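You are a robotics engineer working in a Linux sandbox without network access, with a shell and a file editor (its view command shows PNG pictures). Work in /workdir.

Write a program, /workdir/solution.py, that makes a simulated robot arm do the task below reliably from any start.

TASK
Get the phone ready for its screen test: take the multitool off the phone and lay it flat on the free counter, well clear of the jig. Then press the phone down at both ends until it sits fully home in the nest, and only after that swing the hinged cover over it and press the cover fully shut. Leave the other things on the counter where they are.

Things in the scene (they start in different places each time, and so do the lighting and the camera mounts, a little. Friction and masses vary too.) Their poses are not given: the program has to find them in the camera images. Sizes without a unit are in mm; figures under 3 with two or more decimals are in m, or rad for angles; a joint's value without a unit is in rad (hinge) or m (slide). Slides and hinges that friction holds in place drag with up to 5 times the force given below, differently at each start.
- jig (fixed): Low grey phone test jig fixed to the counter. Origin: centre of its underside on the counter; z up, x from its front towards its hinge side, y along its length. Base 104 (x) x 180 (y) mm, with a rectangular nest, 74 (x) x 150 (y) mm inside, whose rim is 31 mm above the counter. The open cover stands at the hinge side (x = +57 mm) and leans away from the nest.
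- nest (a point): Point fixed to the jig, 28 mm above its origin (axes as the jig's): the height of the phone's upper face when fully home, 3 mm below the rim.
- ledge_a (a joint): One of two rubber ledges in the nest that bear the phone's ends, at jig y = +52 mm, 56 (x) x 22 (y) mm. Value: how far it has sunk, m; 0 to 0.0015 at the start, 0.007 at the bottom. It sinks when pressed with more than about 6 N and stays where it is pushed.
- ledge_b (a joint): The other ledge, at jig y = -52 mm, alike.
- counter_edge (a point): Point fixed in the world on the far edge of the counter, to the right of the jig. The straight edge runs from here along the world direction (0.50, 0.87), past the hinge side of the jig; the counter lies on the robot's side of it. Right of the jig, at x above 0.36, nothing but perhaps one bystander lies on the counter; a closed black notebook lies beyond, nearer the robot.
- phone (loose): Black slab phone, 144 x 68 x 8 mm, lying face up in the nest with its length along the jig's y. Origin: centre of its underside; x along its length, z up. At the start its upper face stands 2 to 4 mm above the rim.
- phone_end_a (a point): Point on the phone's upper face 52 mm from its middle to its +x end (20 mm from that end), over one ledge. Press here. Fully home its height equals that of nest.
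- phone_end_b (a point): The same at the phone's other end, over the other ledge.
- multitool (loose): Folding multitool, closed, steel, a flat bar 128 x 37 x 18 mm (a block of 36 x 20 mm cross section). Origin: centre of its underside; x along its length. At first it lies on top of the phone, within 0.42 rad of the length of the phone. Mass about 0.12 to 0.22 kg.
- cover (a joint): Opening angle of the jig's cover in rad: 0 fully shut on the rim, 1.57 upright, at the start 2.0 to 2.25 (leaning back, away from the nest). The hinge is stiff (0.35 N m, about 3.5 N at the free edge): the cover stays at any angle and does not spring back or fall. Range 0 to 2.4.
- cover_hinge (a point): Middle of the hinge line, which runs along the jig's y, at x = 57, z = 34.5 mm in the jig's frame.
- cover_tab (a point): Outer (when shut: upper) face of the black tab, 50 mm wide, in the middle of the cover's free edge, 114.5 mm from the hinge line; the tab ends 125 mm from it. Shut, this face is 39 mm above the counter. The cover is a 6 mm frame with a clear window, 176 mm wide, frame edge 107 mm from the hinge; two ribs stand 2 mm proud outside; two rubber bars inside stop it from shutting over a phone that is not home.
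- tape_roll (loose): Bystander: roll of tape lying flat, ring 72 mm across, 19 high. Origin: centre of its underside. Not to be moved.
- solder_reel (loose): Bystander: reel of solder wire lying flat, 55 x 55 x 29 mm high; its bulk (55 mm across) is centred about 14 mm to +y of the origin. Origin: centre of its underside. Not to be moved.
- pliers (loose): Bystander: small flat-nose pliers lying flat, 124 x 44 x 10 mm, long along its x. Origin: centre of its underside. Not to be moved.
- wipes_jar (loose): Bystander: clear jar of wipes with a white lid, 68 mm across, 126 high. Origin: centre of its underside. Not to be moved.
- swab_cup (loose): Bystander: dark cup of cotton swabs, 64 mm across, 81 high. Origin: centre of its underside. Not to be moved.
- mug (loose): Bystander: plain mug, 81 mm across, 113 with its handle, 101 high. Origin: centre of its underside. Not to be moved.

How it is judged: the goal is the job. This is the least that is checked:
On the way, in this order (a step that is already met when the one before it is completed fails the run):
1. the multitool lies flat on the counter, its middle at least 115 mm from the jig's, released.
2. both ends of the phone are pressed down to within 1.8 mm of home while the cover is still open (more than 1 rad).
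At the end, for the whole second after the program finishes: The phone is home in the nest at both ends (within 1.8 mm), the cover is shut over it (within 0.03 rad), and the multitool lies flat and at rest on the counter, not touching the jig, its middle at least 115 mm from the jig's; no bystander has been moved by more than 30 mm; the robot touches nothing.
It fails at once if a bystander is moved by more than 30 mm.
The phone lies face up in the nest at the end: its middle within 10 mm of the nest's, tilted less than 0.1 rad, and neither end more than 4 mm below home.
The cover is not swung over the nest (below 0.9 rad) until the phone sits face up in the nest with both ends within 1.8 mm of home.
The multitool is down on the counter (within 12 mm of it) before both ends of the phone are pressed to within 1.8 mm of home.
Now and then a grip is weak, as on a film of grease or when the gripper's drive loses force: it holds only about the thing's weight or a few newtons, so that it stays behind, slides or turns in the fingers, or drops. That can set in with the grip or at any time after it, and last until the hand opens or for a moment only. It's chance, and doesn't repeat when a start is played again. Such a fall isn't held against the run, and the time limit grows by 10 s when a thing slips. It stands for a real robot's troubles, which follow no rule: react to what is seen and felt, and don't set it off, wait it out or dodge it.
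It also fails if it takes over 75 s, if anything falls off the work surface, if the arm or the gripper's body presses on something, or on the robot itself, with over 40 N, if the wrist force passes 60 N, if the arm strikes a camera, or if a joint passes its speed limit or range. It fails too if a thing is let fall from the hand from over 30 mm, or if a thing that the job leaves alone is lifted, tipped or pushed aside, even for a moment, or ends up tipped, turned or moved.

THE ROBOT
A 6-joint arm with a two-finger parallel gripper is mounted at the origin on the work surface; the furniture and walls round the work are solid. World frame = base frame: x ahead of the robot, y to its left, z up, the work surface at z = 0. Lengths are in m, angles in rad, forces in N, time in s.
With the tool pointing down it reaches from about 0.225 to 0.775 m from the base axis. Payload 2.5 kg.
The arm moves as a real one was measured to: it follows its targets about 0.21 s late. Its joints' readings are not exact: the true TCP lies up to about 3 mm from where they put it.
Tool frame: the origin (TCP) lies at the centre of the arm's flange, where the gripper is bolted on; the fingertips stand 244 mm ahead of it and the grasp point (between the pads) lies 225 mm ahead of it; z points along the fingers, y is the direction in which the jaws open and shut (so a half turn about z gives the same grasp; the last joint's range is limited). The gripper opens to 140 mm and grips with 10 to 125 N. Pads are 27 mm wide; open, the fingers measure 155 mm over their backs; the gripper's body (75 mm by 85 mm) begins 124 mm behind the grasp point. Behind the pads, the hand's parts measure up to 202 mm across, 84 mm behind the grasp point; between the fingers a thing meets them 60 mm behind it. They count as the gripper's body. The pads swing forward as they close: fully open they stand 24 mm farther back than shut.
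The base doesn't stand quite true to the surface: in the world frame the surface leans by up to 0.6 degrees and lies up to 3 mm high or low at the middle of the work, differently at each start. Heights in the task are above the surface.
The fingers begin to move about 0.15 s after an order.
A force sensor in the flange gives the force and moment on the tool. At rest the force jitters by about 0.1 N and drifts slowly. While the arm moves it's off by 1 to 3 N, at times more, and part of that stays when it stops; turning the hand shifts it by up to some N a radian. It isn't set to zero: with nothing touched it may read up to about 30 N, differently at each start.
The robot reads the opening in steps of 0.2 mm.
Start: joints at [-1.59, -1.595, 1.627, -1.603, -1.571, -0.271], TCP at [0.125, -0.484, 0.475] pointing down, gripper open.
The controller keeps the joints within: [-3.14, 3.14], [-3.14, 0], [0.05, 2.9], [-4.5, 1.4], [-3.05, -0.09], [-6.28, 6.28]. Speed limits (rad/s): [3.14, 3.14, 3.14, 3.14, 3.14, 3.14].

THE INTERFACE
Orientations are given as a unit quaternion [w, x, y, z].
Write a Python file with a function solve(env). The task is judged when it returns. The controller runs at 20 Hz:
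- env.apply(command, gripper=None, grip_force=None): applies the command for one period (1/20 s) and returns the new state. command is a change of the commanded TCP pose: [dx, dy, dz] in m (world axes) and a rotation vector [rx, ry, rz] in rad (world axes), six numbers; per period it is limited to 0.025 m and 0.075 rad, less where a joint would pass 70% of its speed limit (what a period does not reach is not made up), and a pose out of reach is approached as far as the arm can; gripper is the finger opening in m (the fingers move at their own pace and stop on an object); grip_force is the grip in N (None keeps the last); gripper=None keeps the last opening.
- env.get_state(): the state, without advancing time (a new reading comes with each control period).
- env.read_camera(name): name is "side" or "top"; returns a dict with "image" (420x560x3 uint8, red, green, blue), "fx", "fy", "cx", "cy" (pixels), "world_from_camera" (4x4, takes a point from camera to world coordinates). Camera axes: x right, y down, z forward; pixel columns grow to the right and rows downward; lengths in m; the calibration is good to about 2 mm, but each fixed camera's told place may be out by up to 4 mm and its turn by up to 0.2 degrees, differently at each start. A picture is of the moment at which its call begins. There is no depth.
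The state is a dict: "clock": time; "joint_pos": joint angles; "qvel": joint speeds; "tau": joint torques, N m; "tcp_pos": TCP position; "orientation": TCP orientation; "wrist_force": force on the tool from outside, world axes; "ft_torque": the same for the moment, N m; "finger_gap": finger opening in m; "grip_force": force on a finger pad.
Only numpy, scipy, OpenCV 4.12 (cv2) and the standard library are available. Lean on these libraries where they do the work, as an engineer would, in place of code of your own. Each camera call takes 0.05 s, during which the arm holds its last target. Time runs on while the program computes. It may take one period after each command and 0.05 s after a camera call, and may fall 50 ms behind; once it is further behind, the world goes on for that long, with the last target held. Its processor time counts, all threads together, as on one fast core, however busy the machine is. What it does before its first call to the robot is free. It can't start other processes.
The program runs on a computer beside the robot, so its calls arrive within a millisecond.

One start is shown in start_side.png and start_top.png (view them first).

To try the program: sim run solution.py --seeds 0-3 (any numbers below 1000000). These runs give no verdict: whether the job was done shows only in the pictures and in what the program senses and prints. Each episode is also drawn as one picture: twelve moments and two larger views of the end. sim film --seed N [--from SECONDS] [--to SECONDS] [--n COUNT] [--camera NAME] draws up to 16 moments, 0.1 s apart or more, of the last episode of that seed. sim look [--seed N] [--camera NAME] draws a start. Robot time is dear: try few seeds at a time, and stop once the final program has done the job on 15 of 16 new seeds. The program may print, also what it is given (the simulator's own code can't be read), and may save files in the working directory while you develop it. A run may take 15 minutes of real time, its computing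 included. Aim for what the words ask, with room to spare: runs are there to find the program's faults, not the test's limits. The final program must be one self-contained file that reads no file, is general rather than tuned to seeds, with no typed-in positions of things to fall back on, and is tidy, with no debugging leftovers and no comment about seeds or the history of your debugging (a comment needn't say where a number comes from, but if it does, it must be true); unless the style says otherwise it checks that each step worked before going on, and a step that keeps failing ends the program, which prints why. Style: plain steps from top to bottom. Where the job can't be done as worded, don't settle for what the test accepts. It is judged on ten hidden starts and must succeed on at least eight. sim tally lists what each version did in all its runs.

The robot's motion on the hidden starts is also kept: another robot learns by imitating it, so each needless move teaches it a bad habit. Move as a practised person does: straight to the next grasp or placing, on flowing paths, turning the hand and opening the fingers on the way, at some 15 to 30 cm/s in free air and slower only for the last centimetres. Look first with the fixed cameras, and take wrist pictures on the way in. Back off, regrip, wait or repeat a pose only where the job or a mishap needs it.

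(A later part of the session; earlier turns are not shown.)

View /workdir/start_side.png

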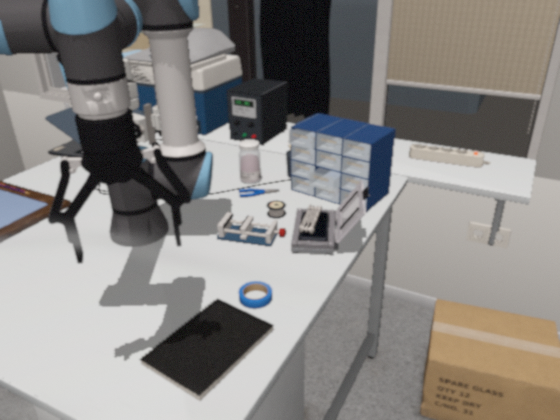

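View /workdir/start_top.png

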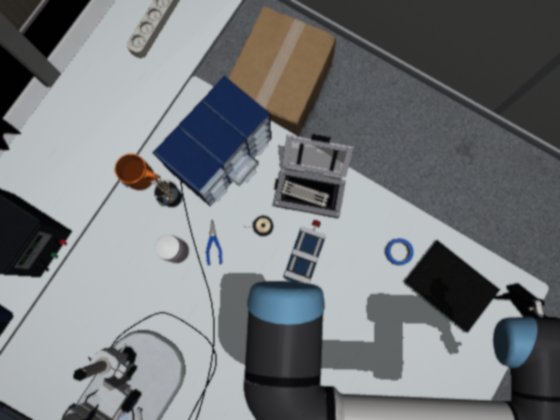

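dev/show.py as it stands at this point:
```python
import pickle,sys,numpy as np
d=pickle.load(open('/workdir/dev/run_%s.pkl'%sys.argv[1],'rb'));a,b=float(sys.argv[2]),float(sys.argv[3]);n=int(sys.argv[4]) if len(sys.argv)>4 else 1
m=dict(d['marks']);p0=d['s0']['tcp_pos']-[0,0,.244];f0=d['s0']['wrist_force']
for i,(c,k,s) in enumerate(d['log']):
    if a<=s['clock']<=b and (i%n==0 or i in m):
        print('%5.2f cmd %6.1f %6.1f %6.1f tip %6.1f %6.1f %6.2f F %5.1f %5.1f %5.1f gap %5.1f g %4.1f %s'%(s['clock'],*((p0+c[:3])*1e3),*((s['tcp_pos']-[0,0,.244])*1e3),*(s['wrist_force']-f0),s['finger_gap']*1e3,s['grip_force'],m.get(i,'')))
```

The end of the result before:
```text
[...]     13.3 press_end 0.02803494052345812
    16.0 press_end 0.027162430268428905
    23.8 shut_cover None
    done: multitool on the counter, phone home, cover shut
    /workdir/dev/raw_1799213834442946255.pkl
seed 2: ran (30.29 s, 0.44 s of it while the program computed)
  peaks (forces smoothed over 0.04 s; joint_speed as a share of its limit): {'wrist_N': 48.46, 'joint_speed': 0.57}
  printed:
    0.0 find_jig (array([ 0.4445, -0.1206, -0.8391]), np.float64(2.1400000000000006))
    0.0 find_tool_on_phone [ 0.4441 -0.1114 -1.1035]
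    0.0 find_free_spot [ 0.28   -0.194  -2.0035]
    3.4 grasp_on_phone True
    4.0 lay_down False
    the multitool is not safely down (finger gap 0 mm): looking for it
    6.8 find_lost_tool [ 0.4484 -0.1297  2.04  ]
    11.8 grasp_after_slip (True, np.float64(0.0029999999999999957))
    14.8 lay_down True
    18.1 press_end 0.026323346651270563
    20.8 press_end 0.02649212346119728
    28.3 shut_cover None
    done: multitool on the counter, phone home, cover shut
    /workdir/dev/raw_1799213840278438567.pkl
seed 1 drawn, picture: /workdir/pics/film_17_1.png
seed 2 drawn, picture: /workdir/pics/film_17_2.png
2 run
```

```bash
cd /workdir; python3 dev/show.py 1 2.7 6.6 ; python3 dev/show.py 2 3 4.3; python3 dev/show.py 2 10.8 12.2
```

```bash
cd /workdir; python3 dev/show.py 1 10.5 25 2
```

View /workdir/pics/film_17_2.png

```text
 2.74 cmd  428.3  -85.0   47.9 tip  421.6  -90.9  79.86 F  -0.9  -0.8   0.8 gap  67.9 g  0.0 
 2.79 cmd  428.4  -85.0   44.0 tip  424.0  -89.0  71.30 F  -0.9   0.0   0.4 gap  67.9 g  0.0 
 2.84 cmd  428.4  -85.0   41.8 tip  425.6  -87.7  63.63 F  -0.7  -0.5  -0.0 gap  67.9 g  0.0 
 2.89 cmd  428.4  -85.0   40.5 tip  426.6  -86.8  57.17 F  -1.5  -0.2  -0.0 gap  67.9 g  0.0 
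 2.94 cmd  428.4  -85.0   40.5 tip  427.3  -86.1  52.10 F  -1.7  -0.4   0.1 gap  67.9 g  0.0 
 2.99 cmd  428.4  -85.0   40.5 tip  427.7  -85.7  48.20 F  -1.4  -0.7  -0.4 gap  67.9 g  0.0 
 3.04 cmd  428.4  -85.0   40.5 tip  428.0  -85.5  45.53 F  -1.1  -0.5  -0.3 gap  67.9 g  0.0 
 3.09 cmd  428.4  -85.0   40.5 tip  428.2  -85.3  43.83 F  -1.4  -0.2  -0.2 gap  67.9 g  0.0 
 3.14 cmd  428.4  -85.0   40.5 tip  428.2  -85.2  42.59 F  -1.1  -0.2   0.1 gap  67.9 g  0.0 
 3.19 cmd  428.4  -85.0   40.5 tip  428.3  -85.1  41.80 F  -1.0  -0.6  -0.0 gap  67.9 g  0.0 
 3.24 cmd  428.4  -85.0   40.5 tip  428.3  -85.0  41.32 F  -1.1  -0.3   0.2 gap  58.1 g  0.0 
 3.29 cmd  428.4  -85.0   40.5 tip  428.4  -85.0  41.02 F  -0.8  -0.2   0.1 gap  45.6 g  0.0 
 3.34 cmd  428.4  -85.0   40.5 tip  428.4  -85.0  40.88 F  -1.8   1.8  16.1 gap  34.1 g 26.2 
 3.39 cmd  428.4  -85.0   40.5 tip  428.4  -85.0  40.96 F  -2.6   0.2   6.8 gap  34.1 g 25.8 
 3.44 cmd  428.4  -85.0   40.5 tip  428.4  -85.0  40.93 F  -2.9   0.3   7.6 gap  34.1 g 25.8 
 3.49 cmd  428.4  -85.0   41.5 tip  428.4  -85.0  40.92 F  -2.7   0.2   7.9 gap  34.1 g 25.9 lay_down
 3.54 cmd  428.0  -85.1   43.8 tip  428.4  -85.0  41.00 F  -1.9  -0.2   4.5 gap  34.1 g 25.7 
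 3.59 cmd  426.8  -85.7   47.4 tip  428.4  -85.0  41.18 F  -1.0  -0.2  -2.4 gap  34.1 g 25.1 
 3.64 cmd  424.1  -87.1   51.6 tip  428.1  -85.1  41.90 F  -0.6  -0.3  -3.0 gap  34.1 g 25.1 
 3.69 cmd  419.6  -89.3   56.0 tip  427.5  -85.3  43.53 F  -0.9  -0.5  -3.2 gap  34.1 g 25.1 
 3.74 cmd  413.4  -92.4   60.2 tip  426.3  -86.0  45.99 F   0.0   0.2  -2.7 gap  34.1 g 25.1 
 3.79 cmd  405.6  -96.2   63.9 tip  424.1  -87.1  49.09 F   0.1   0.3  -2.6 gap  34.1 g 25.1 
 3.84 cmd  397.3 -100.3   67.0 tip  420.6  -88.9  52.54 F  -0.2   0.2  -2.4 gap  34.1 g 25.1 
 3.89 cmd  388.8 -104.5   69.4 tip  415.9  -91.4  56.15 F  -0.4  -0.1  -2.0 gap  34.1 g 25.1 
 3.94 cmd  380.2 -108.8   71.2 tip  410.0  -94.4  59.69 F  -0.8  -0.3  -3.0 gap  34.1 g 25.1 
 3.99 cmd  371.6 -113.0   72.6 tip  403.3  -97.8  62.91 F  -1.3  -0.1  -2.1 gap  34.1 g 25.1 
 4.04 cmd  363.3 -117.1   73.6 tip  395.9 -101.6  65.75 F  -0.7   0.4  -2.0 gap  34.1 g 25.1 
 4.09 cmd  355.8 -120.8   74.2 tip  388.1 -105.5  68.15 F  -0.9  -0.4  -2.2 gap  34.1 g 25.1 
 4.14 cmd  348.9 -124.2   74.5 tip  380.2 -109.5  70.03 F  -1.1   0.3  -1.4 gap  34.1 g 25.1 
 4.19 cmd  342.4 -127.4   74.6 tip  372.3 -113.4  71.57 F  -2.2  -1.3  -2.0 gap  34.1 g 25.1 
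 4.24 cmd  336.1 -130.5   74.5 tip  364.7 -117.1  72.66 F  -2.0  -0.7  -1.9 gap  34.1 g 25.1 
 4.29 cmd  329.9 -133.6   74.2 tip  357.4 -120.7  73.38 F  -2.1  -0.5  -1.6 gap  34.1 g 25.1 
 4.34 cmd  323.8 -136.6   73.8 tip  350.5 -124.1  73.88 F  -2.6  -0.9  -1.7 gap  34.1 g 25.1 
 4.39 cmd  317.7 -139.6   73.2 tip  343.8 -127.4  74.09 F  -3.0  -1.1  -0.9 gap  34.1 g 25.1 
 4.44 cmd  311.5 -142.7   72.3 tip  337.2 -130.6  74.04 F  -3.2  -1.1  -1.3 gap  34.1 g 25.1 
 4.49 cmd  305.0 -145.9   71.2 tip  330.8 -133.7  73.82 F  -3.4  -0.0  -1.4 gap  34.1 g 25.1 
 4.54 cmd  298.4 -149.2   69.9 tip  324.5 -136.8  73.39 F  -3.2  -0.6  -1.3 gap  34.1 g 25.1 
 4.59 cmd  291.2 -152.7   68.0 tip  318.1 -139.9  72.74 F  -4.2  -1.0  -1.4 gap  34.1 g 25.1 
 4.64 cmd  283.3 -156.6   65.6 tip  311.6 -143.2  71.86 F  -3.4  -0.7  -1.4 gap  34.1 g 25.1 
 4.69 cmd  275.1 -160.7   62.3 tip  304.9 -146.5  70.64 F  -3.8  -1.1  -2.2 gap  34.1 g 25.1 
 4.74 cmd  267.1 -164.6   58.4 tip  297.9 -150.0  69.01 F  -4.0  -0.1  -1.5 gap  34.1 g 25.1 
 4.79 cmd  259.5 -168.4   53.6 tip  290.5 -153.7  66.92 F  -5.5  -0.3  -0.7 gap  34.1 g 24.4 
 4.84 cmd  252.4 -171.9   47.8 tip  283.0 -157.5  64.20 F  -5.0   0.3  -2.5 gap  33.6 g 27.2 
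 4.89 cmd  246.5 -174.8   40.9 tip  275.4 -161.3  60.77 F  -5.9  -0.0  -1.6 gap  33.6 g 27.2 
 4.94 cmd  242.3 -176.9   34.0 tip  268.0 -164.9  56.58 F  -5.9  -0.1  -0.9 gap  33.6 g 27.2 
 4.99 cmd  239.9 -178.1   27.7 tip  261.2 -168.3  51.58 F  -7.1  -0.4  -0.8 gap  33.6 g 27.2 
 5.04 cmd  238.6 -178.7   22.3 tip  255.2 -171.3  45.98 F  -7.5   0.4  -1.3 gap  33.6 g 27.2 
 5.09 cmd  238.2 -178.9   18.4 tip  250.2 -173.7  40.14 F  -7.3   0.1  -1.2 gap  33.6 g 27.2 
 5.14 cmd  238.0 -179.0   15.8 tip  246.4 -175.5  34.37 F  -6.6  -0.1  -1.4 gap  33.6 g 27.2 
 5.19 cmd  238.0 -179.0   14.5 tip  243.6 -176.7  29.18 F  -7.0  -0.1  -1.4 gap  33.6 g 27.2 
 5.24 cmd  238.0 -179.0   14.0 tip  241.7 -177.6  24.84 F  -7.2   0.7  -2.7 gap  33.6 g 27.2 
 5.29 cmd  238.0 -179.0   13.6 tip  240.4 -178.1  21.37 F  -7.3  -0.2  -2.2 gap  33.6 g 27.2 
 5.34 cmd  238.0 -179.0   13.1 tip  239.5 -178.4  18.82 F  -7.0   0.0  -2.0 gap  33.6 g 27.2 
 5.39 cmd  238.0 -179.0   12.7 tip  239.0 -178.7  17.05 F  -6.1   0.9   3.7 gap  33.6 g 27.7 
 5.44 cmd  238.0 -179.0   15.1 tip  238.7 -178.9  15.92 F  -5.6   0.6   4.5 gap  33.6 g 27.7 
 5.49 cmd  238.0 -179.0   14.9 tip  238.4 -178.9  15.08 F  -5.3   0.6   3.7 gap  33.6 g 27.7 
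 5.54 cmd  238.0 -179.0   14.6 tip  238.3 -179.0  14.91 F  -5.3   1.0   4.6 gap  33.6 g 27.7 
 5.59 cmd  238.0 -179.0   14.4 tip  238.2 -179.0  14.87 F  -5.6   0.9   4.1 gap  33.6 g 27.7 
 5.64 cmd  238.0 -179.0   14.1 tip  238.1 -179.0  14.83 F  -5.7   0.9   4.1 gap  33.6 g 27.7 
 5.69 cmd  238.0 -179.0   13.8 tip  238.1 -179.1  14.75 F  -5.8   0.8   4.7 gap  33.6 g 27.7 
 5.74 cmd  238.0 -179.0   13.6 tip  238.1 -179.1  14.61 F  -5.9   0.9   4.4 gap  33.6 g 27.7 
 5.79 cmd  238.0 -179.0   13.4 tip  238.1 -179.1  14.44 F  -5.9   0.6   4.4 gap  33.6 g 27.7 
 5.84 cmd  238.0 -179.0   13.1 tip  238.1 -179.1  14.24 F  -5.5   0.7   5.7 gap  33.6 g 27.8 
 5.89 cmd  238.0 -179.0   12.9 tip  238.1 -179.1  14.14 F  -7.4   2.8  13.4 gap  33.6 g 28.5 
 5.94 cmd  238.0 -179.0   12.7 tip  238.1 -179.2  14.08 F  -8.1   4.0  19.1 gap  33.6 g 28.9 
 5.99 cmd  238.0 -179.0   12.5 tip  238.1 -179.2  14.03 F  -9.2   4.7  23.4 gap  33.6 g 29.3 
 6.04 cmd  238.0 -179.0   12.4 tip  238.1 -179.3  13.99 F  -8.8   5.3  27.6 gap  33.6 g 29.6 
 6.09 cmd  238.1 -179.3   14.0 tip  238.2 -179.4  13.95 F  -9.2   6.3  31.2 gap  33.6 g 29.9 
 6.14 cmd  238.1 -179.3   14.0 tip  238.2 -179.4  14.03 F  -9.1   5.5  28.0 gap  33.6 g 29.7 
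 6.19 cmd  238.1 -179.3   14.0 tip  238.2 -179.4  14.09 F  -7.4   2.6  18.0 gap  33.6 g 28.9 
 6.24 cmd  238.1 -179.3   14.0 tip  238.1 -179.2  13.74 F  -7.0   0.7   0.2 gap  43.7 g  0.0 
 6.29 cmd  238.1 -179.3   14.0 tip  238.1 -179.2  13.64 F  -7.0   0.7   0.2 gap  55.7 g  0.0 
 6.34 cmd  238.1 -179.3   15.3 tip  238.1 -179.2  13.72 F  -7.2   0.6   0.2 gap  57.8 g  0.0 
 6.39 cmd  238.1 -179.3   17.5 tip  238.1 -179.2  13.91 F  -7.2   0.5   0.2 gap  58.1 g  0.0 
 6.44 cmd  238.1 -179.5   21.4 tip  238.1 -179.3  14.42 F  -6.7   0.6  -0.2 gap  58.1 g  0.0 
 6.49 cmd  237.9 -179.9   26.8 tip  238.1 -179.3  15.50 F  -6.5   0.1  -0.9 gap  58.1 g  0.0 
 6.54 cmd  237.6 -180.7   33.7 tip  238.1 -179.4  17.43 F  -6.7   0.8  -0.9 gap  58.1 g  0.0 
 6.59 cmd  237.1 -182.2   41.9 tip  238.0 -179.6  20.45 F  -6.6   0.3  -1.1 gap  58.1 g  0.0 
 3.04 cmd  444.1 -111.4   40.5 tip  443.6 -111.7  45.44 F  -2.2  -1.5   0.2 gap  67.9 g  0.0 
 3.09 cmd  444.1 -111.4   40.5 tip  443.8 -111.6  43.79 F  -2.0  -1.1  -0.0 gap  67.9 g  0.0 
 3.14 cmd  444.1 -111.4   40.5 tip  443.9 -111.5  42.55 F  -2.2  -1.5   0.1 gap  67.9 g  0.0 
 3.19 cmd  444.1 -111.4   40.5 tip  444.0 -111.5  41.80 F  -2.3  -1.3   0.5 gap  67.9 g  0.0 
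 3.24 cmd  444.1 -111.4   40.5 tip  444.0 -111.4  41.33 F  -2.1  -1.6   0.3 gap  58.1 g  0.0 
 3.29 cmd  444.1 -111.4   40.5 tip  444.0 -111.4  41.03 F  -2.0  -1.4   0.4 gap  45.6 g  0.0 
 3.34 cmd  444.1 -111.4   40.5 tip  444.1 -111.4  40.86 F  -5.4  -0.5  15.2 gap  34.1 g 26.0 
 3.39 cmd  444.1 -111.4   40.5 tip  444.1 -111.4  40.87 F  -3.0  -0.9   6.4 gap  34.1 g 25.9 
 3.44 cmd  444.1 -111.4   40.5 tip  444.1 -111.4  40.90 F  -3.3  -0.6   7.2 gap  34.1 g 26.0 
 3.49 cmd  444.1 -111.4   41.5 tip  444.1 -111.4  40.87 F  -3.6  -0.8   7.1 gap  34.1 g 26.0 lay_down
 3.54 cmd  443.8 -111.5   43.9 tip  444.1 -111.4  40.91 F  -1.5  -1.7   2.2 gap  34.1 g 25.6 
 3.59 cmd  442.6 -112.1   47.7 tip  444.0 -111.4  41.07 F  -1.6  -1.6  -1.7 gap  34.1 g 25.2 
 3.64 cmd  439.9 -113.5   52.2 tip  443.8 -111.5  41.92 F  -1.9  -1.3  -1.7 gap  34.1 g 24.8 
 3.69 cmd  435.5 -115.7   56.9 tip  443.3 -111.7  43.67 F  -1.7  -1.1  -2.1 gap  34.1 g 23.8 
 3.74 cmd  429.2 -118.9   61.4 tip  442.1 -112.4  46.25 F  -1.6  -1.0  -2.4 gap  34.1 g 22.2 
 3.79 cmd  421.3 -122.9   65.4 tip  439.9 -113.5  49.55 F  -1.5  -0.7  -2.2 gap  33.6 g 24.0 
 3.84 cmd  412.8 -127.1   68.5 tip  436.4 -115.3  53.32 F  -1.4   0.9   0.4 gap  23.5 g  0.0 
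 3.89 cmd  420.7 -123.2   63.4 tip  431.7 -117.9  57.16 F  -2.0  -0.7   0.1 gap   3.8 g  0.0 
 3.94 cmd  428.6 -119.3   58.4 tip  427.2 -120.2  60.36 F  -2.8  -1.3   1.0 gap   0.0 g  0.0 
 3.99 cmd  436.4 -115.3   53.3 tip  425.2 -121.2  61.61 F  -3.3  -1.7   0.6 gap   0.0 g  0.0 
 4.04 cmd  436.4 -115.3   54.5 tip  426.0 -120.8  60.92 F  -2.4  -2.0   0.5 gap   0.0 g  0.0 
 4.09 cmd  436.4 -115.4   56.8 tip  428.3 -119.6  59.24 F  -2.0  -1.6   0.2 gap   0.0 g  0.0 
 4.14 cmd  436.1 -115.8   60.7 tip  430.6 -118.4  57.94 F  -2.7  -1.5  -0.3 gap   0.0 g  0.0 
 4.19 cmd  435.3 -116.6   65.9 tip  432.4 -117.5  57.57 F  -2.6  -0.9  -0.2 gap   0.0 g  0.0 
 4.24 cmd  433.9 -118.4   72.4 tip  433.6 -116.9  58.48 F  -2.4  -1.1  -0.7 gap   0.0 g  0.0 
 4.29 cmd  431.4 -121.3   79.8 tip  434.2 -116.8  60.77 F  -1.9  -0.6  -1.3 gap   0.0 g  0.0 
10.84 cmd  448.4 -129.7   44.0 tip  448.4 -129.7  47.71 F  -2.5  -1.8   0.3 gap  67.9 g  0.0 
10.89 cmd  448.4 -129.7   43.1 tip  448.5 -129.7  46.78 F  -2.2  -1.6   0.6 gap  67.9 g  0.0 
10.94 cmd  448.4 -129.7   42.2 tip  448.4 -129.7  45.87 F  -2.3  -1.6   0.2 gap  67.9 g  0.0 
10.99 cmd  448.4 -129.7   41.3 tip  448.4 -129.7  44.99 F  -1.8  -1.7   0.4 gap  67.9 g  0.0 
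11.04 cmd  448.4 -129.7   40.4 tip  448.4 -129.7  44.11 F  -2.2  -1.3   0.5 gap  67.9 g  0.0 
11.09 cmd  448.4 -129.7   39.5 tip  448.4 -129.7  43.21 F  -2.3  -1.2   0.6 gap  67.9 g  0.0 
11.14 cmd  448.4 -129.7   38.6 tip  448.4 -129.7  42.27 F  -2.3  -1.1   0.2 gap  67.9 g  0.0 
11.19 cmd  448.4 -129.7   37.7 tip  448.4 -129.7  41.38 F  -2.3  -1.4   0.7 gap  67.9 g  0.0 
11.24 cmd  448.4 -129.7   37.0 tip  448.4 -129.7  40.50 F  -2.5  -1.3   0.8 gap  67.9 g  0.0 
11.29 cmd  448.4 -129.7   37.0 tip  448.5 -129.7  39.60 F  -2.3  -1.0   0.8 gap  67.9 g  0.0 
11.34 cmd  448.4 -129.7   37.0 tip  448.4 -129.7  38.81 F  -2.4  -1.4   0.2 gap  67.9 g  0.0 
11.39 cmd  448.4 -129.7   37.0 tip  448.4 -129.7  38.18 F  -2.7  -1.6   0.4 gap  67.9 g  0.0 
11.44 cmd  448.4 -129.7   37.0 tip  448.4 -129.7  37.79 F  -2.6  -1.7   0.3 gap  67.9 g  0.0 
11.49 cmd  448.4 -129.7   37.0 tip  448.4 -129.7  37.51 F  -2.6  -1.5   0.2 gap  67.9 g  0.0 
11.54 cmd  448.4 -129.7   37.0 tip  448.4 -129.7  37.31 F  -2.4  -1.5   0.5 gap  67.9 g  0.0 
11.59 cmd  448.4 -129.7   37.0 tip  448.4 -129.7  37.20 F  -2.4  -1.3   0.2 gap  67.9 g  0.0 
11.64 cmd  448.4 -129.7   37.0 tip  448.4 -129.7  37.18 F  -2.4  -0.9   0.1 gap  58.1 g  0.0 
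11.69 cmd  448.4 -129.7   37.0 tip  448.4 -129.7  37.06 F  -2.4  -1.7   0.4 gap  45.6 g  0.0 
11.74 cmd  448.4 -129.7   37.0 tip  448.4 -129.7  37.06 F  -4.2  -1.1  11.9 gap  34.1 g 26.4 
11.79 cmd  448.4 -129.7   37.0 tip  448.5 -129.7  37.24 F  -2.2  -1.3   3.6 gap  34.1 g 25.9 
11.84 cmd  448.4 -129.7   37.0 tip  448.5 -129.7  37.20 F  -2.4  -1.2   3.3 gap  34.1 g 25.9 
11.89 cmd  448.4 -129.7   38.0 tip  448.5 -129.7  37.20 F  -2.5  -1.4   3.3 gap  34.1 g 25.9 lay_down
11.94 cmd  448.1 -129.8   40.5 tip  448.4 -129.7  37.23 F  -1.6  -1.8   0.2 gap  34.1 g 25.6 
11.99 cmd  447.1 -130.2   44.2 tip  448.4 -129.7  37.47 F  -2.1  -1.3  -1.7 gap  34.1 g 25.5 
12.04 cmd  444.6 -131.1   49.0 tip  448.2 -129.8  38.35 F  -1.8  -1.4  -2.5 gap  34.1 g 25.5 
12.09 cmd  440.2 -132.8   54.1 tip  447.7 -130.0  40.16 F  -2.0  -1.0  -2.8 gap  34.1 g 25.5 
12.14 cmd  433.9 -135.2   59.0 tip  446.6 -130.4  42.85 F  -1.5  -0.6  -3.2 gap  34.1 g 25.5 
12.19 cmd  425.8 -138.3   63.4 tip  444.5 -131.3  46.30 F  -1.0  -1.1  -2.3 gap  34.1 g 25.5
```

```text
10.59 cmd  334.5 -238.2  121.2 tip  303.9 -275.9 140.10 F   2.6   2.3  -0.1 gap   0.0 g  0.0 
10.69 cmd  349.8 -220.3  111.3 tip  319.4 -257.9 130.91 F   1.8   2.4   0.1 gap   0.0 g  0.0 
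10.79 cmd  364.9 -202.6  100.9 tip  334.7 -239.9 121.38 F   1.6   4.5   0.2 gap   0.0 g  0.0 
10.89 cmd  379.8 -185.1   89.7 tip  349.9 -222.1 111.45 F   1.8   4.4   0.0 gap   0.0 g  0.0 
10.99 cmd  394.3 -168.1   77.5 tip  365.0 -204.4 100.97 F   2.7   3.8   0.5 gap   0.0 g  0.0 
11.09 cmd  406.0 -154.5   65.4 tip  379.8 -187.2  89.66 F   1.5   3.9   0.5 gap   0.0 g  0.0 
11.19 cmd  413.6 -145.6   54.7 tip  393.1 -171.3  77.92 F   2.1   5.2   0.7 gap   0.0 g  0.0 
11.29 cmd  416.9 -141.6   46.2 tip  403.7 -158.5  66.53 F   2.7   5.4   0.1 gap   0.0 g  0.0 
11.39 cmd  417.4 -141.1   42.0 tip  410.8 -149.7  56.42 F   3.1   5.0  -0.4 gap   0.0 g  0.0 
11.49 cmd  417.4 -141.1   40.6 tip  414.6 -144.8  48.84 F   2.7   4.9  -0.4 gap   0.0 g  0.0 
11.59 cmd  417.4 -141.1   39.2 tip  416.3 -142.6  44.31 F   2.0   5.0   0.1 gap   0.0 g  0.0 
11.69 cmd  417.4 -141.1   37.8 tip  416.9 -141.7  41.57 F   2.0   4.7  -0.1 gap   0.0 g  0.0 
11.79 cmd  417.4 -141.1   36.4 tip  417.2 -141.3  39.64 F   2.3   4.8   0.1 gap   0.0 g  0.0 
11.89 cmd  417.4 -141.1   35.0 tip  417.3 -141.2  38.03 F   2.6   4.8   0.5 gap   0.0 g  0.0 
11.99 cmd  417.4 -141.1   33.6 tip  417.4 -141.1  36.50 F   2.7   4.3   0.5 gap   0.0 g  0.0 
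12.09 cmd  417.4 -141.1   32.2 tip  417.4 -141.1  35.09 F   2.7   4.7   0.5 gap   0.0 g  0.0 
12.19 cmd  417.4 -141.1   30.8 tip  417.4 -141.1  33.70 F  -0.7   6.6  12.1 gap   0.0 g  6.1 
12.29 cmd  417.4 -141.1   31.0 tip  417.4 -141.1  32.67 F  -2.3   7.3  13.2 gap   0.0 g  6.2 
12.39 cmd  417.4 -141.1   30.5 tip  417.4 -141.1  32.04 F  -2.5   6.9  13.2 gap   0.0 g  6.4 
12.49 cmd  417.4 -141.1   29.9 tip  417.4 -141.0  31.46 F  -2.9   7.1  14.1 gap   0.0 g  6.5 
12.59 cmd  417.4 -141.1   29.4 tip  417.4 -141.1  30.96 F  -2.9   7.5  14.0 gap  -0.0 g  6.5 
12.69 cmd  417.4 -141.1   28.9 tip  417.4 -141.1  30.43 F  -3.4   7.2  14.4 gap  -0.0 g  6.6 
12.79 cmd  417.4 -141.1   28.4 tip  417.4 -141.1  29.93 F  -3.6   6.8  14.1 gap  -0.0 g  6.6 
12.89 cmd  417.4 -141.1   27.9 tip  417.4 -141.1  29.40 F  -3.2   6.4  13.8 gap  -0.0 g  6.6 
12.99 cmd  417.4 -141.1   27.3 tip  417.4 -141.2  28.92 F  -3.2   6.0  14.1 gap  -0.0 g  6.7 
13.09 cmd  417.4 -141.1   26.8 tip  417.3 -141.2  28.39 F  -4.2   6.9  17.5 gap  -0.0 g  8.6 
13.19 cmd  417.4 -141.1   26.4 tip  417.4 -141.1  28.17 F  -8.9   9.4  28.8 gap  -0.0 g 14.2 
13.29 cmd  417.4 -141.1   26.1 tip  417.4 -141.1  28.03 F -12.5  12.0  38.7 gap  -0.0 g 18.9 
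13.34 cmd  417.4 -141.0   27.2 tip  417.4 -141.1  27.98 F -13.9  13.1  42.8 gap  -0.0 g 20.9 press_end
13.39 cmd  417.7 -140.4   29.7 tip  417.4 -141.1  28.00 F -13.7  12.7  41.3 gap  -0.0 g 20.3 
13.49 cmd  419.9 -134.3   36.6 tip  417.4 -140.8  28.70 F  -0.2   1.9   3.9 gap  -0.0 g  2.0 
13.59 cmd  424.8 -120.9   42.4 tip  418.5 -137.9  31.72 F   2.0   3.4  -0.6 gap  -0.0 g  0.0 
13.69 cmd  432.0 -101.1   46.3 tip  421.5 -130.4  36.75 F   2.1   3.8  -0.6 gap  -0.0 g  0.0 
13.79 cmd  440.4  -78.1   47.8 tip  426.6 -117.1  41.54 F   2.5   3.9  -0.1 gap  -0.0 g  0.0 
13.89 cmd  447.0  -60.2   46.9 tip  433.4  -99.1  44.86 F   2.1   3.6  -0.1 gap  -0.0 g  0.0 
13.99 cmd  451.4  -47.9   44.7 tip  440.4  -80.2  46.19 F   3.2   4.6   0.3 gap  -0.0 g  0.0 
14.09 cmd  453.6  -41.9   41.4 tip  446.1  -64.1  45.78 F   2.6   5.5   0.4 gap  -0.0 g  0.0 
14.19 cmd  453.8  -41.5   39.3 tip  450.1  -52.5  43.89 F   3.4   5.1   1.1 gap  -0.0 g  0.0 
14.29 cmd  453.8  -41.5   37.9 tip  452.2  -46.3  41.70 F   2.1   5.5   0.5 gap  -0.0 g  0.0 
14.39 cmd  453.8  -41.5   36.5 tip  453.1  -43.4  39.74 F   2.1   4.6   0.1 gap  -0.0 g  0.0 
14.49 cmd  453.8  -41.5   35.1 tip  453.5  -42.3  38.13 F   2.2   5.0   0.4 gap  -0.0 g  0.0 
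14.59 cmd  453.8  -41.5   33.7 tip  453.7  -41.8  36.66 F   2.5   5.2   0.2 gap  -0.0 g  0.0 
14.69 cmd  453.8  -41.5   32.3 tip  453.7  -41.6  35.22 F   2.5   4.8   0.2 gap  -0.0 g  0.0 
14.79 cmd  453.8  -41.5   30.9 tip  453.8  -41.5  33.87 F   1.7   5.9   4.3 gap   0.0 g  1.7 
14.89 cmd  453.8  -41.5   31.1 tip  453.8  -41.4  32.77 F  -0.8   8.4  10.7 gap   0.0 g  5.4 
14.99 cmd  453.8  -41.5   30.5 tip  453.8  -41.4  32.06 F  -1.1   8.1  10.8 gap   0.0 g  5.2 
15.09 cmd  453.8  -41.5   29.9 tip  453.8  -41.4  31.50 F  -1.3   7.6  11.0 gap   0.0 g  5.2 
15.19 cmd  453.8  -41.5   29.4 tip  453.8  -41.4  30.90 F  -1.4   7.6  10.6 gap   0.0 g  5.2 
15.29 cmd  453.8  -41.5   28.8 tip  453.8  -41.4  30.35 F  -1.3   7.9  10.6 gap   0.0 g  5.2 
15.39 cmd  453.8  -41.5   28.2 tip  453.8  -41.4  29.77 F  -1.3   7.7  10.7 gap   0.0 g  5.2 
15.49 cmd  453.8  -41.5   27.6 tip  453.8  -41.4  29.20 F  -1.1   7.7  10.7 gap   0.0 g  5.2 
15.59 cmd  453.8  -41.5   27.0 tip  453.8  -41.4  28.60 F  -1.4   7.7  10.4 gap   0.0 g  5.2 
15.69 cmd  453.8  -41.5   26.4 tip  453.8  -41.4  28.01 F  -1.2   7.8  10.4 gap   0.0 g  5.2 
15.79 cmd  453.8  -41.5   25.9 tip  453.8  -41.4  27.41 F  -2.6   8.5  15.0 gap   0.0 g  7.8 
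15.89 cmd  453.8  -41.5   25.4 tip  453.8  -41.3  27.26 F -10.0  11.0  30.2 gap   0.0 g 15.1 
15.99 cmd  453.8  -41.5   25.2 tip  453.7  -41.3  27.16 F -15.0  12.6  41.9 gap   0.0 g 20.8 
16.04 cmd  453.8  -41.5   26.8 tip  453.7  -41.2  27.10 F -17.2  13.4  46.0 gap   0.0 g 22.9 shut_cover
16.09 cmd  453.8  -41.5   28.7 tip  453.7  -41.2  27.12 F -15.9  12.6  41.9 gap   0.0 g 20.9 
16.19 cmd  454.0  -41.7   37.8 tip  453.7  -41.3  27.73 F   2.1   4.5  -0.4 gap   0.0 g  0.0 
16.29 cmd  454.7  -42.7   52.5 tip  453.8  -41.7  31.73 F   2.5   5.2  -0.7 gap   0.0 g  0.0 
16.39 cmd  456.8  -45.2   72.6 tip  454.3  -42.1  41.05 F   2.4   5.5  -1.2 gap   0.0 g  0.0 
16.49 cmd  461.8  -50.9   96.2 tip  455.7  -43.6  55.50 F   1.7   5.5  -0.9 gap   0.0 g  0.0 
16.59 cmd  470.3  -59.7  118.2 tip  458.9  -47.0  74.51 F   1.6   5.8  -0.8 gap   0.0 g  0.0 
16.69 cmd  482.6  -71.3  136.7 tip  464.6  -53.0  95.50 F   2.5   5.1  -0.1 gap   0.0 g  0.0 
16.79 cmd  498.5  -84.8  150.8 tip  473.4  -61.6 115.81 F   1.5   5.7  -0.0 gap   0.0 g  0.0 
16.89 cmd  516.9  -98.8  160.7 tip  485.4  -72.6 133.58 F   2.2   5.3   0.3 gap   0.0 g  0.0 
16.99 cmd  537.1 -112.7  166.4 tip  500.6  -85.1 147.68 F   1.5   5.4   0.9 gap   0.0 g  0.0 
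17.09 cmd  558.2 -126.4  166.5 tip  518.3  -98.4 157.87 F   1.6   5.3   0.1 gap   0.0 g  0.0 
17.19 cmd  578.1 -138.8  157.9 tip  537.7 -112.0 163.32 F   2.1   6.0  -0.4 gap   0.0 g  0.0 
17.29 cmd  590.6 -146.5  139.9 tip  557.4 -125.1 162.27 F   2.6   4.3   0.9 gap   0.0 g  0.0 
17.39 cmd  594.5 -149.0  122.7 tip  574.3 -136.0 153.04 F   2.9   3.9   0.3 gap   0.0 g  0.0 
17.49 cmd  595.0 -149.5  110.4 tip  585.3 -143.2 138.79 F   3.3   4.2   0.2 gap   0.0 g  0.0 
17.59 cmd  594.8 -149.4  103.7 tip  591.0 -146.8 124.57 F   2.8   5.2  -0.1 gap   0.0 g  0.0 
17.69 cmd  586.6 -146.4  104.3 tip  593.0 -148.3 113.85 F   3.2   5.3  -0.7 gap   0.0 g  0.0 
17.79 cmd  574.7 -142.1  109.0 tip  590.6 -147.7 108.17 F   3.5   4.8  -0.2 gap   0.0 g  0.0 
17.89 cmd  564.1 -138.2  118.5 tip  583.6 -145.3 107.74 F  11.0   2.3  -7.3 gap   0.0 g  5.9 
17.99 cmd  552.9 -134.1  126.9 tip  574.9 -142.2 113.39 F  17.4   1.4   4.2 gap  -0.0 g  7.3 
18.09 cmd  540.8 -129.7  134.0 tip  564.6 -138.4 120.60 F  16.2   2.5   4.0 gap  -0.0 g  6.2 
18.19 cmd  528.1 -125.1  139.8 tip  553.2 -134.2 127.40 F  12.2   4.6  -1.3 gap  -0.0 g  4.2 
18.29 cmd  514.9 -120.3  144.0 tip  541.1 -129.8 133.41 F  10.1   3.6  -6.6 gap   0.0 g  3.5 
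18.39 cmd  501.3 -115.3  145.9 tip  528.5 -125.3 138.87 F  10.7   2.8  -6.6 gap   0.0 g  3.7 
18.49 cmd  487.5 -110.2  145.0 tip  515.4 -120.5 142.73 F   9.7   3.0  -6.4 gap   0.0 g  4.0 
18.59 cmd  474.0 -105.3  142.0 tip  502.0 -115.6 144.44 F  11.7   2.6  -6.9 gap   0.0 g  4.4 
18.69 cmd  461.0 -100.6  137.2 tip  488.5 -110.7 143.92 F  12.7   1.7  -4.9 gap   0.0 g  4.3 
18.79 cmd  448.7  -96.1  130.7 tip  475.2 -105.8 141.38 F  12.6   2.3  -3.2 gap   0.0 g  4.3 
18.89 cmd  437.3  -91.9  122.4 tip  462.3 -101.2 136.88 F  12.7   2.0  -2.1 gap   0.0 g  4.2 
18.99 cmd  427.0  -88.1  112.7 tip  450.2  -96.7 130.53 F  13.3   2.5  -1.7 gap  -0.0 g  4.1 
19.09 cmd  417.9  -84.8  101.6 tip  439.0  -92.6 122.48 F  13.8   2.3  -0.2 gap  -0.0 g  4.1 
19.19 cmd  410.4  -82.1   89.3 tip  428.8  -88.8 112.96 F  13.3   2.6   1.2 gap  -0.0 g  4.1 
19.29 cmd  404.4  -79.9   76.1 tip  419.9  -85.6 102.04 F  13.7   3.5   2.1 gap  -0.0 g  4.0 
19.39 cmd  400.1  -78.3   62.2 tip  412.5  -82.9  89.96 F  12.6   2.9   4.3 gap  -0.0 g  4.0 
19.49 cmd  397.9  -77.5   50.4 tip  406.6  -80.7  76.92 F  10.7   4.5   6.2 gap  -0.0 g  4.0 
19.59 cmd  397.1  -77.2   45.0 tip  402.4  -79.2  64.25 F  10.6   3.9   5.8 gap  -0.0 g  3.8 
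19.69 cmd  396.9  -77.1   57.1 tip  399.8  -78.3  54.61 F   9.6   3.0   6.5 gap  -0.0 g  3.7 
19.79 cmd  396.9  -77.1   56.5 tip  398.2  -77.7  52.43 F   3.8   4.0   0.7 gap  -0.0 g  0.4 
19.89 cmd  396.9  -77.1   56.0 tip  397.3  -77.3  54.12 F   2.6   5.1  -0.2 gap  -0.0 g  0.0 
19.99 cmd  396.9  -77.1   55.4 tip  397.1  -77.2  55.28 F   2.5   4.7  -0.1 gap  -0.0 g  0.0 
20.09 cmd  396.9  -77.1   54.8 tip  396.9  -77.2  55.47 F   2.7   4.9  -0.4 gap  -0.0 g  0.0 
20.19 cmd  396.9  -77.1   54.2 tip  396.9  -77.1  55.22 F   2.3   4.9  -0.3 gap  -0.0 g  0.0 
20.29 cmd  396.9  -77.1   53.6 tip  396.9  -77.1  54.72 F   2.5   5.0  -0.4 gap  -0.0 g  0.0 
20.39 cmd  396.9  -77.1   53.0 tip  396.9  -77.1  54.22 F   2.7   4.9   0.1 gap  -0.0 g  0.0 
20.49 cmd  396.9  -77.1   52.4 tip  396.9  -77.1  53.65 F   2.6   4.9  -0.1 gap  -0.0 g  0.0 
20.59 cmd  396.9  -77.1   51.9 tip  396.9  -77.1  53.05 F   2.7   4.4   0.4 gap  -0.0 g  0.0 
20.69 cmd  396.9  -77.1   51.3 tip  396.9  -77.1  52.52 F   1.3   4.9   5.0 gap  -0.0 g  2.2 
20.79 cmd  396.9  -77.1   50.8 tip  396.9  -77.1  52.14 F  -0.9   6.4   9.2 gap   0.0 g  3.9 
20.89 cmd  396.9  -77.1   50.4 tip  396.8  -77.1  51.59 F  -1.5   6.2   8.5 gap   0.0 g  3.9 
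20.99 cmd  396.9  -77.1   49.9 tip  396.8  -77.1  51.08 F  -1.4   6.6   8.5 gap   0.0 g  3.9 
21.09 cmd  396.9  -77.1   49.5 tip  396.8  -77.1  50.55 F  -1.9   6.5   8.8 gap   0.0 g  4.0 
21.19 cmd  396.9  -77.1   49.0 tip  396.8  -77.1  50.09 F  -2.0   6.8   8.8 gap   0.0 g  4.0 
21.29 cmd  396.9  -77.1   48.5 tip  396.7  -77.1  49.59 F  -2.1   7.0   8.9 gap   0.0 g  3.9 
21.39 cmd  396.9  -77.1   48.1 tip  396.7  -77.1  49.12 F  -3.1   7.0   9.0 gap   0.0 g  4.0 
21.49 cmd  396.9  -77.1   47.6 tip  396.7  -77.1  48.66 F  -3.4   7.3   8.8 gap   0.0 g  4.0 
21.59 cmd  396.9  -77.1   47.2 tip  396.7  -77.0  48.18 F  -3.0   7.3   9.2 gap   0.0 g  4.0 
21.69 cmd  396.9  -77.1   46.8 tip  396.7  -77.1  47.74 F  -3.8   7.6   9.2 gap   0.0 g  4.0 
21.79 cmd  396.9  -77.1   46.3 tip  396.7  -77.0  47.25 F  -3.6   7.8   8.9 gap   0.0 g  4.0 
21.89 cmd  396.9  -77.1   45.9 tip  396.7  -77.1  46.80 F  -4.3   7.4   8.9 gap   0.0 g  4.0 
21.99 cmd  396.9  -77.1   45.4 tip  396.7  -77.0  46.32 F  -4.5   7.4   8.9 gap   0.0 g  4.0 
22.09 cmd  396.9  -77.1   45.0 tip  396.7  -77.0  45.85 F  -4.4   7.6   8.9 gap  -0.0 g  4.0 
22.19 cmd  396.9  -77.1   44.5 tip  396.7  -77.0  45.42 F  -3.9   7.4   9.0 gap  -0.0 g  4.1 
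22.29 cmd  396.9  -77.1   44.1 tip  396.7  -77.0  44.96 F  -4.1   7.3   9.1 gap  -0.0 g  4.0 
22.39 cmd  396.9  -77.1   43.6 tip  396.7  -77.0  44.50 F  -4.3   7.5   9.1 gap  -0.0 g  4.0 
22.49 cmd  396.9  -77.1   43.2 tip  396.7  -77.0  44.09 F  -4.7   7.5   9.4 gap  -0.0 g  4.0 
22.59 cmd  396.9  -77.1   42.7 tip  396.7  -77.0  43.65 F  -4.3   7.6   9.6 gap  -0.0 g  4.1 
22.69 cmd  396.9  -77.1   42.3 tip  396.7  -77.0  43.18 F  -4.2   7.4   9.2 gap  -0.0 g  4.0 
22.79 cmd  396.9  -77.1   41.8 tip  396.6  -77.0  42.70 F  -4.2   7.6   9.0 gap  -0.0 g  4.0 
22.89 cmd  396.9  -77.1   41.4 tip  396.6  -77.0  42.26 F  -4.3   8.1   9.0 gap  -0.0 g  4.0 
22.99 cmd  396.9  -77.1   40.9 tip  396.6  -77.0  41.79 F  -4.6   7.8   8.9 gap  -0.0 g  4.0 
23.09 cmd  396.9  -77.1   40.5 tip  396.7  -77.0  41.32 F  -5.1   8.1   9.0 gap  -0.0 g  4.0 
23.19 cmd  396.9  -77.1   40.0 tip  396.6  -77.0  40.84 F  -5.0   8.0   8.9 gap  -0.0 g  4.1 
23.29 cmd  396.9  -77.1   39.6 tip  396.6  -77.0  40.48 F  -4.7   7.7   9.1 gap  -0.0 g  4.1 
23.39 cmd  396.9  -77.1   39.1 tip  396.6  -77.0  39.98 F  -5.0   7.6   8.7 gap  -0.0 g  4.1 
23.49 cmd  396.9  -77.1   38.7 tip  396.7  -77.0  39.55 F  -4.3   7.3   8.9 gap  -0.0 g  4.1 
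23.59 cmd  396.9  -77.1   38.2 tip  396.7  -77.0  39.11 F  -4.7   7.8   8.9 gap  -0.0 g  4.1 
23.69 cmd  396.9  -77.1   37.8 tip  396.6  -77.0  38.75 F  -7.6   9.4  17.5 gap   0.0 g  8.5 
23.79 cmd  396.9  -77.1   37.5 tip  396.6  -77.0  38.63 F -12.5  11.6  29.1 gap   0.0 g 14.2 
23.89 cmd  396.9  -77.1   40.8 tip  396.6  -77.0  38.58 F -14.1  12.4  32.9 gap   0.0 g 16.1 
23.99 cmd  396.9  -77.1   49.2 tip  396.7  -77.0  39.31 F   2.6   5.8  -0.4 gap  -0.0 g  0.0 
24.09 cmd  396.9  -77.1   62.8 tip  396.8  -77.1  43.50 F   2.1   5.1  -1.0 gap  -0.0 g  0.0 
24.19 cmd  396.9  -77.1   76.2 tip  396.9  -77.2  52.08 F   2.5   4.9  -0.4 gap  -0.0 g  0.0 
24.29 cmd  396.9  -77.1   84.5 tip  397.1  -77.3  63.48 F   2.9   4.9  -0.0 gap  -0.0 g  0.0 
24.39 cmd  396.9  -77.1   87.5 tip  397.1  -77.3  73.94 F   2.1   4.7  -0.4 gap  -0.0 g  0.0
```

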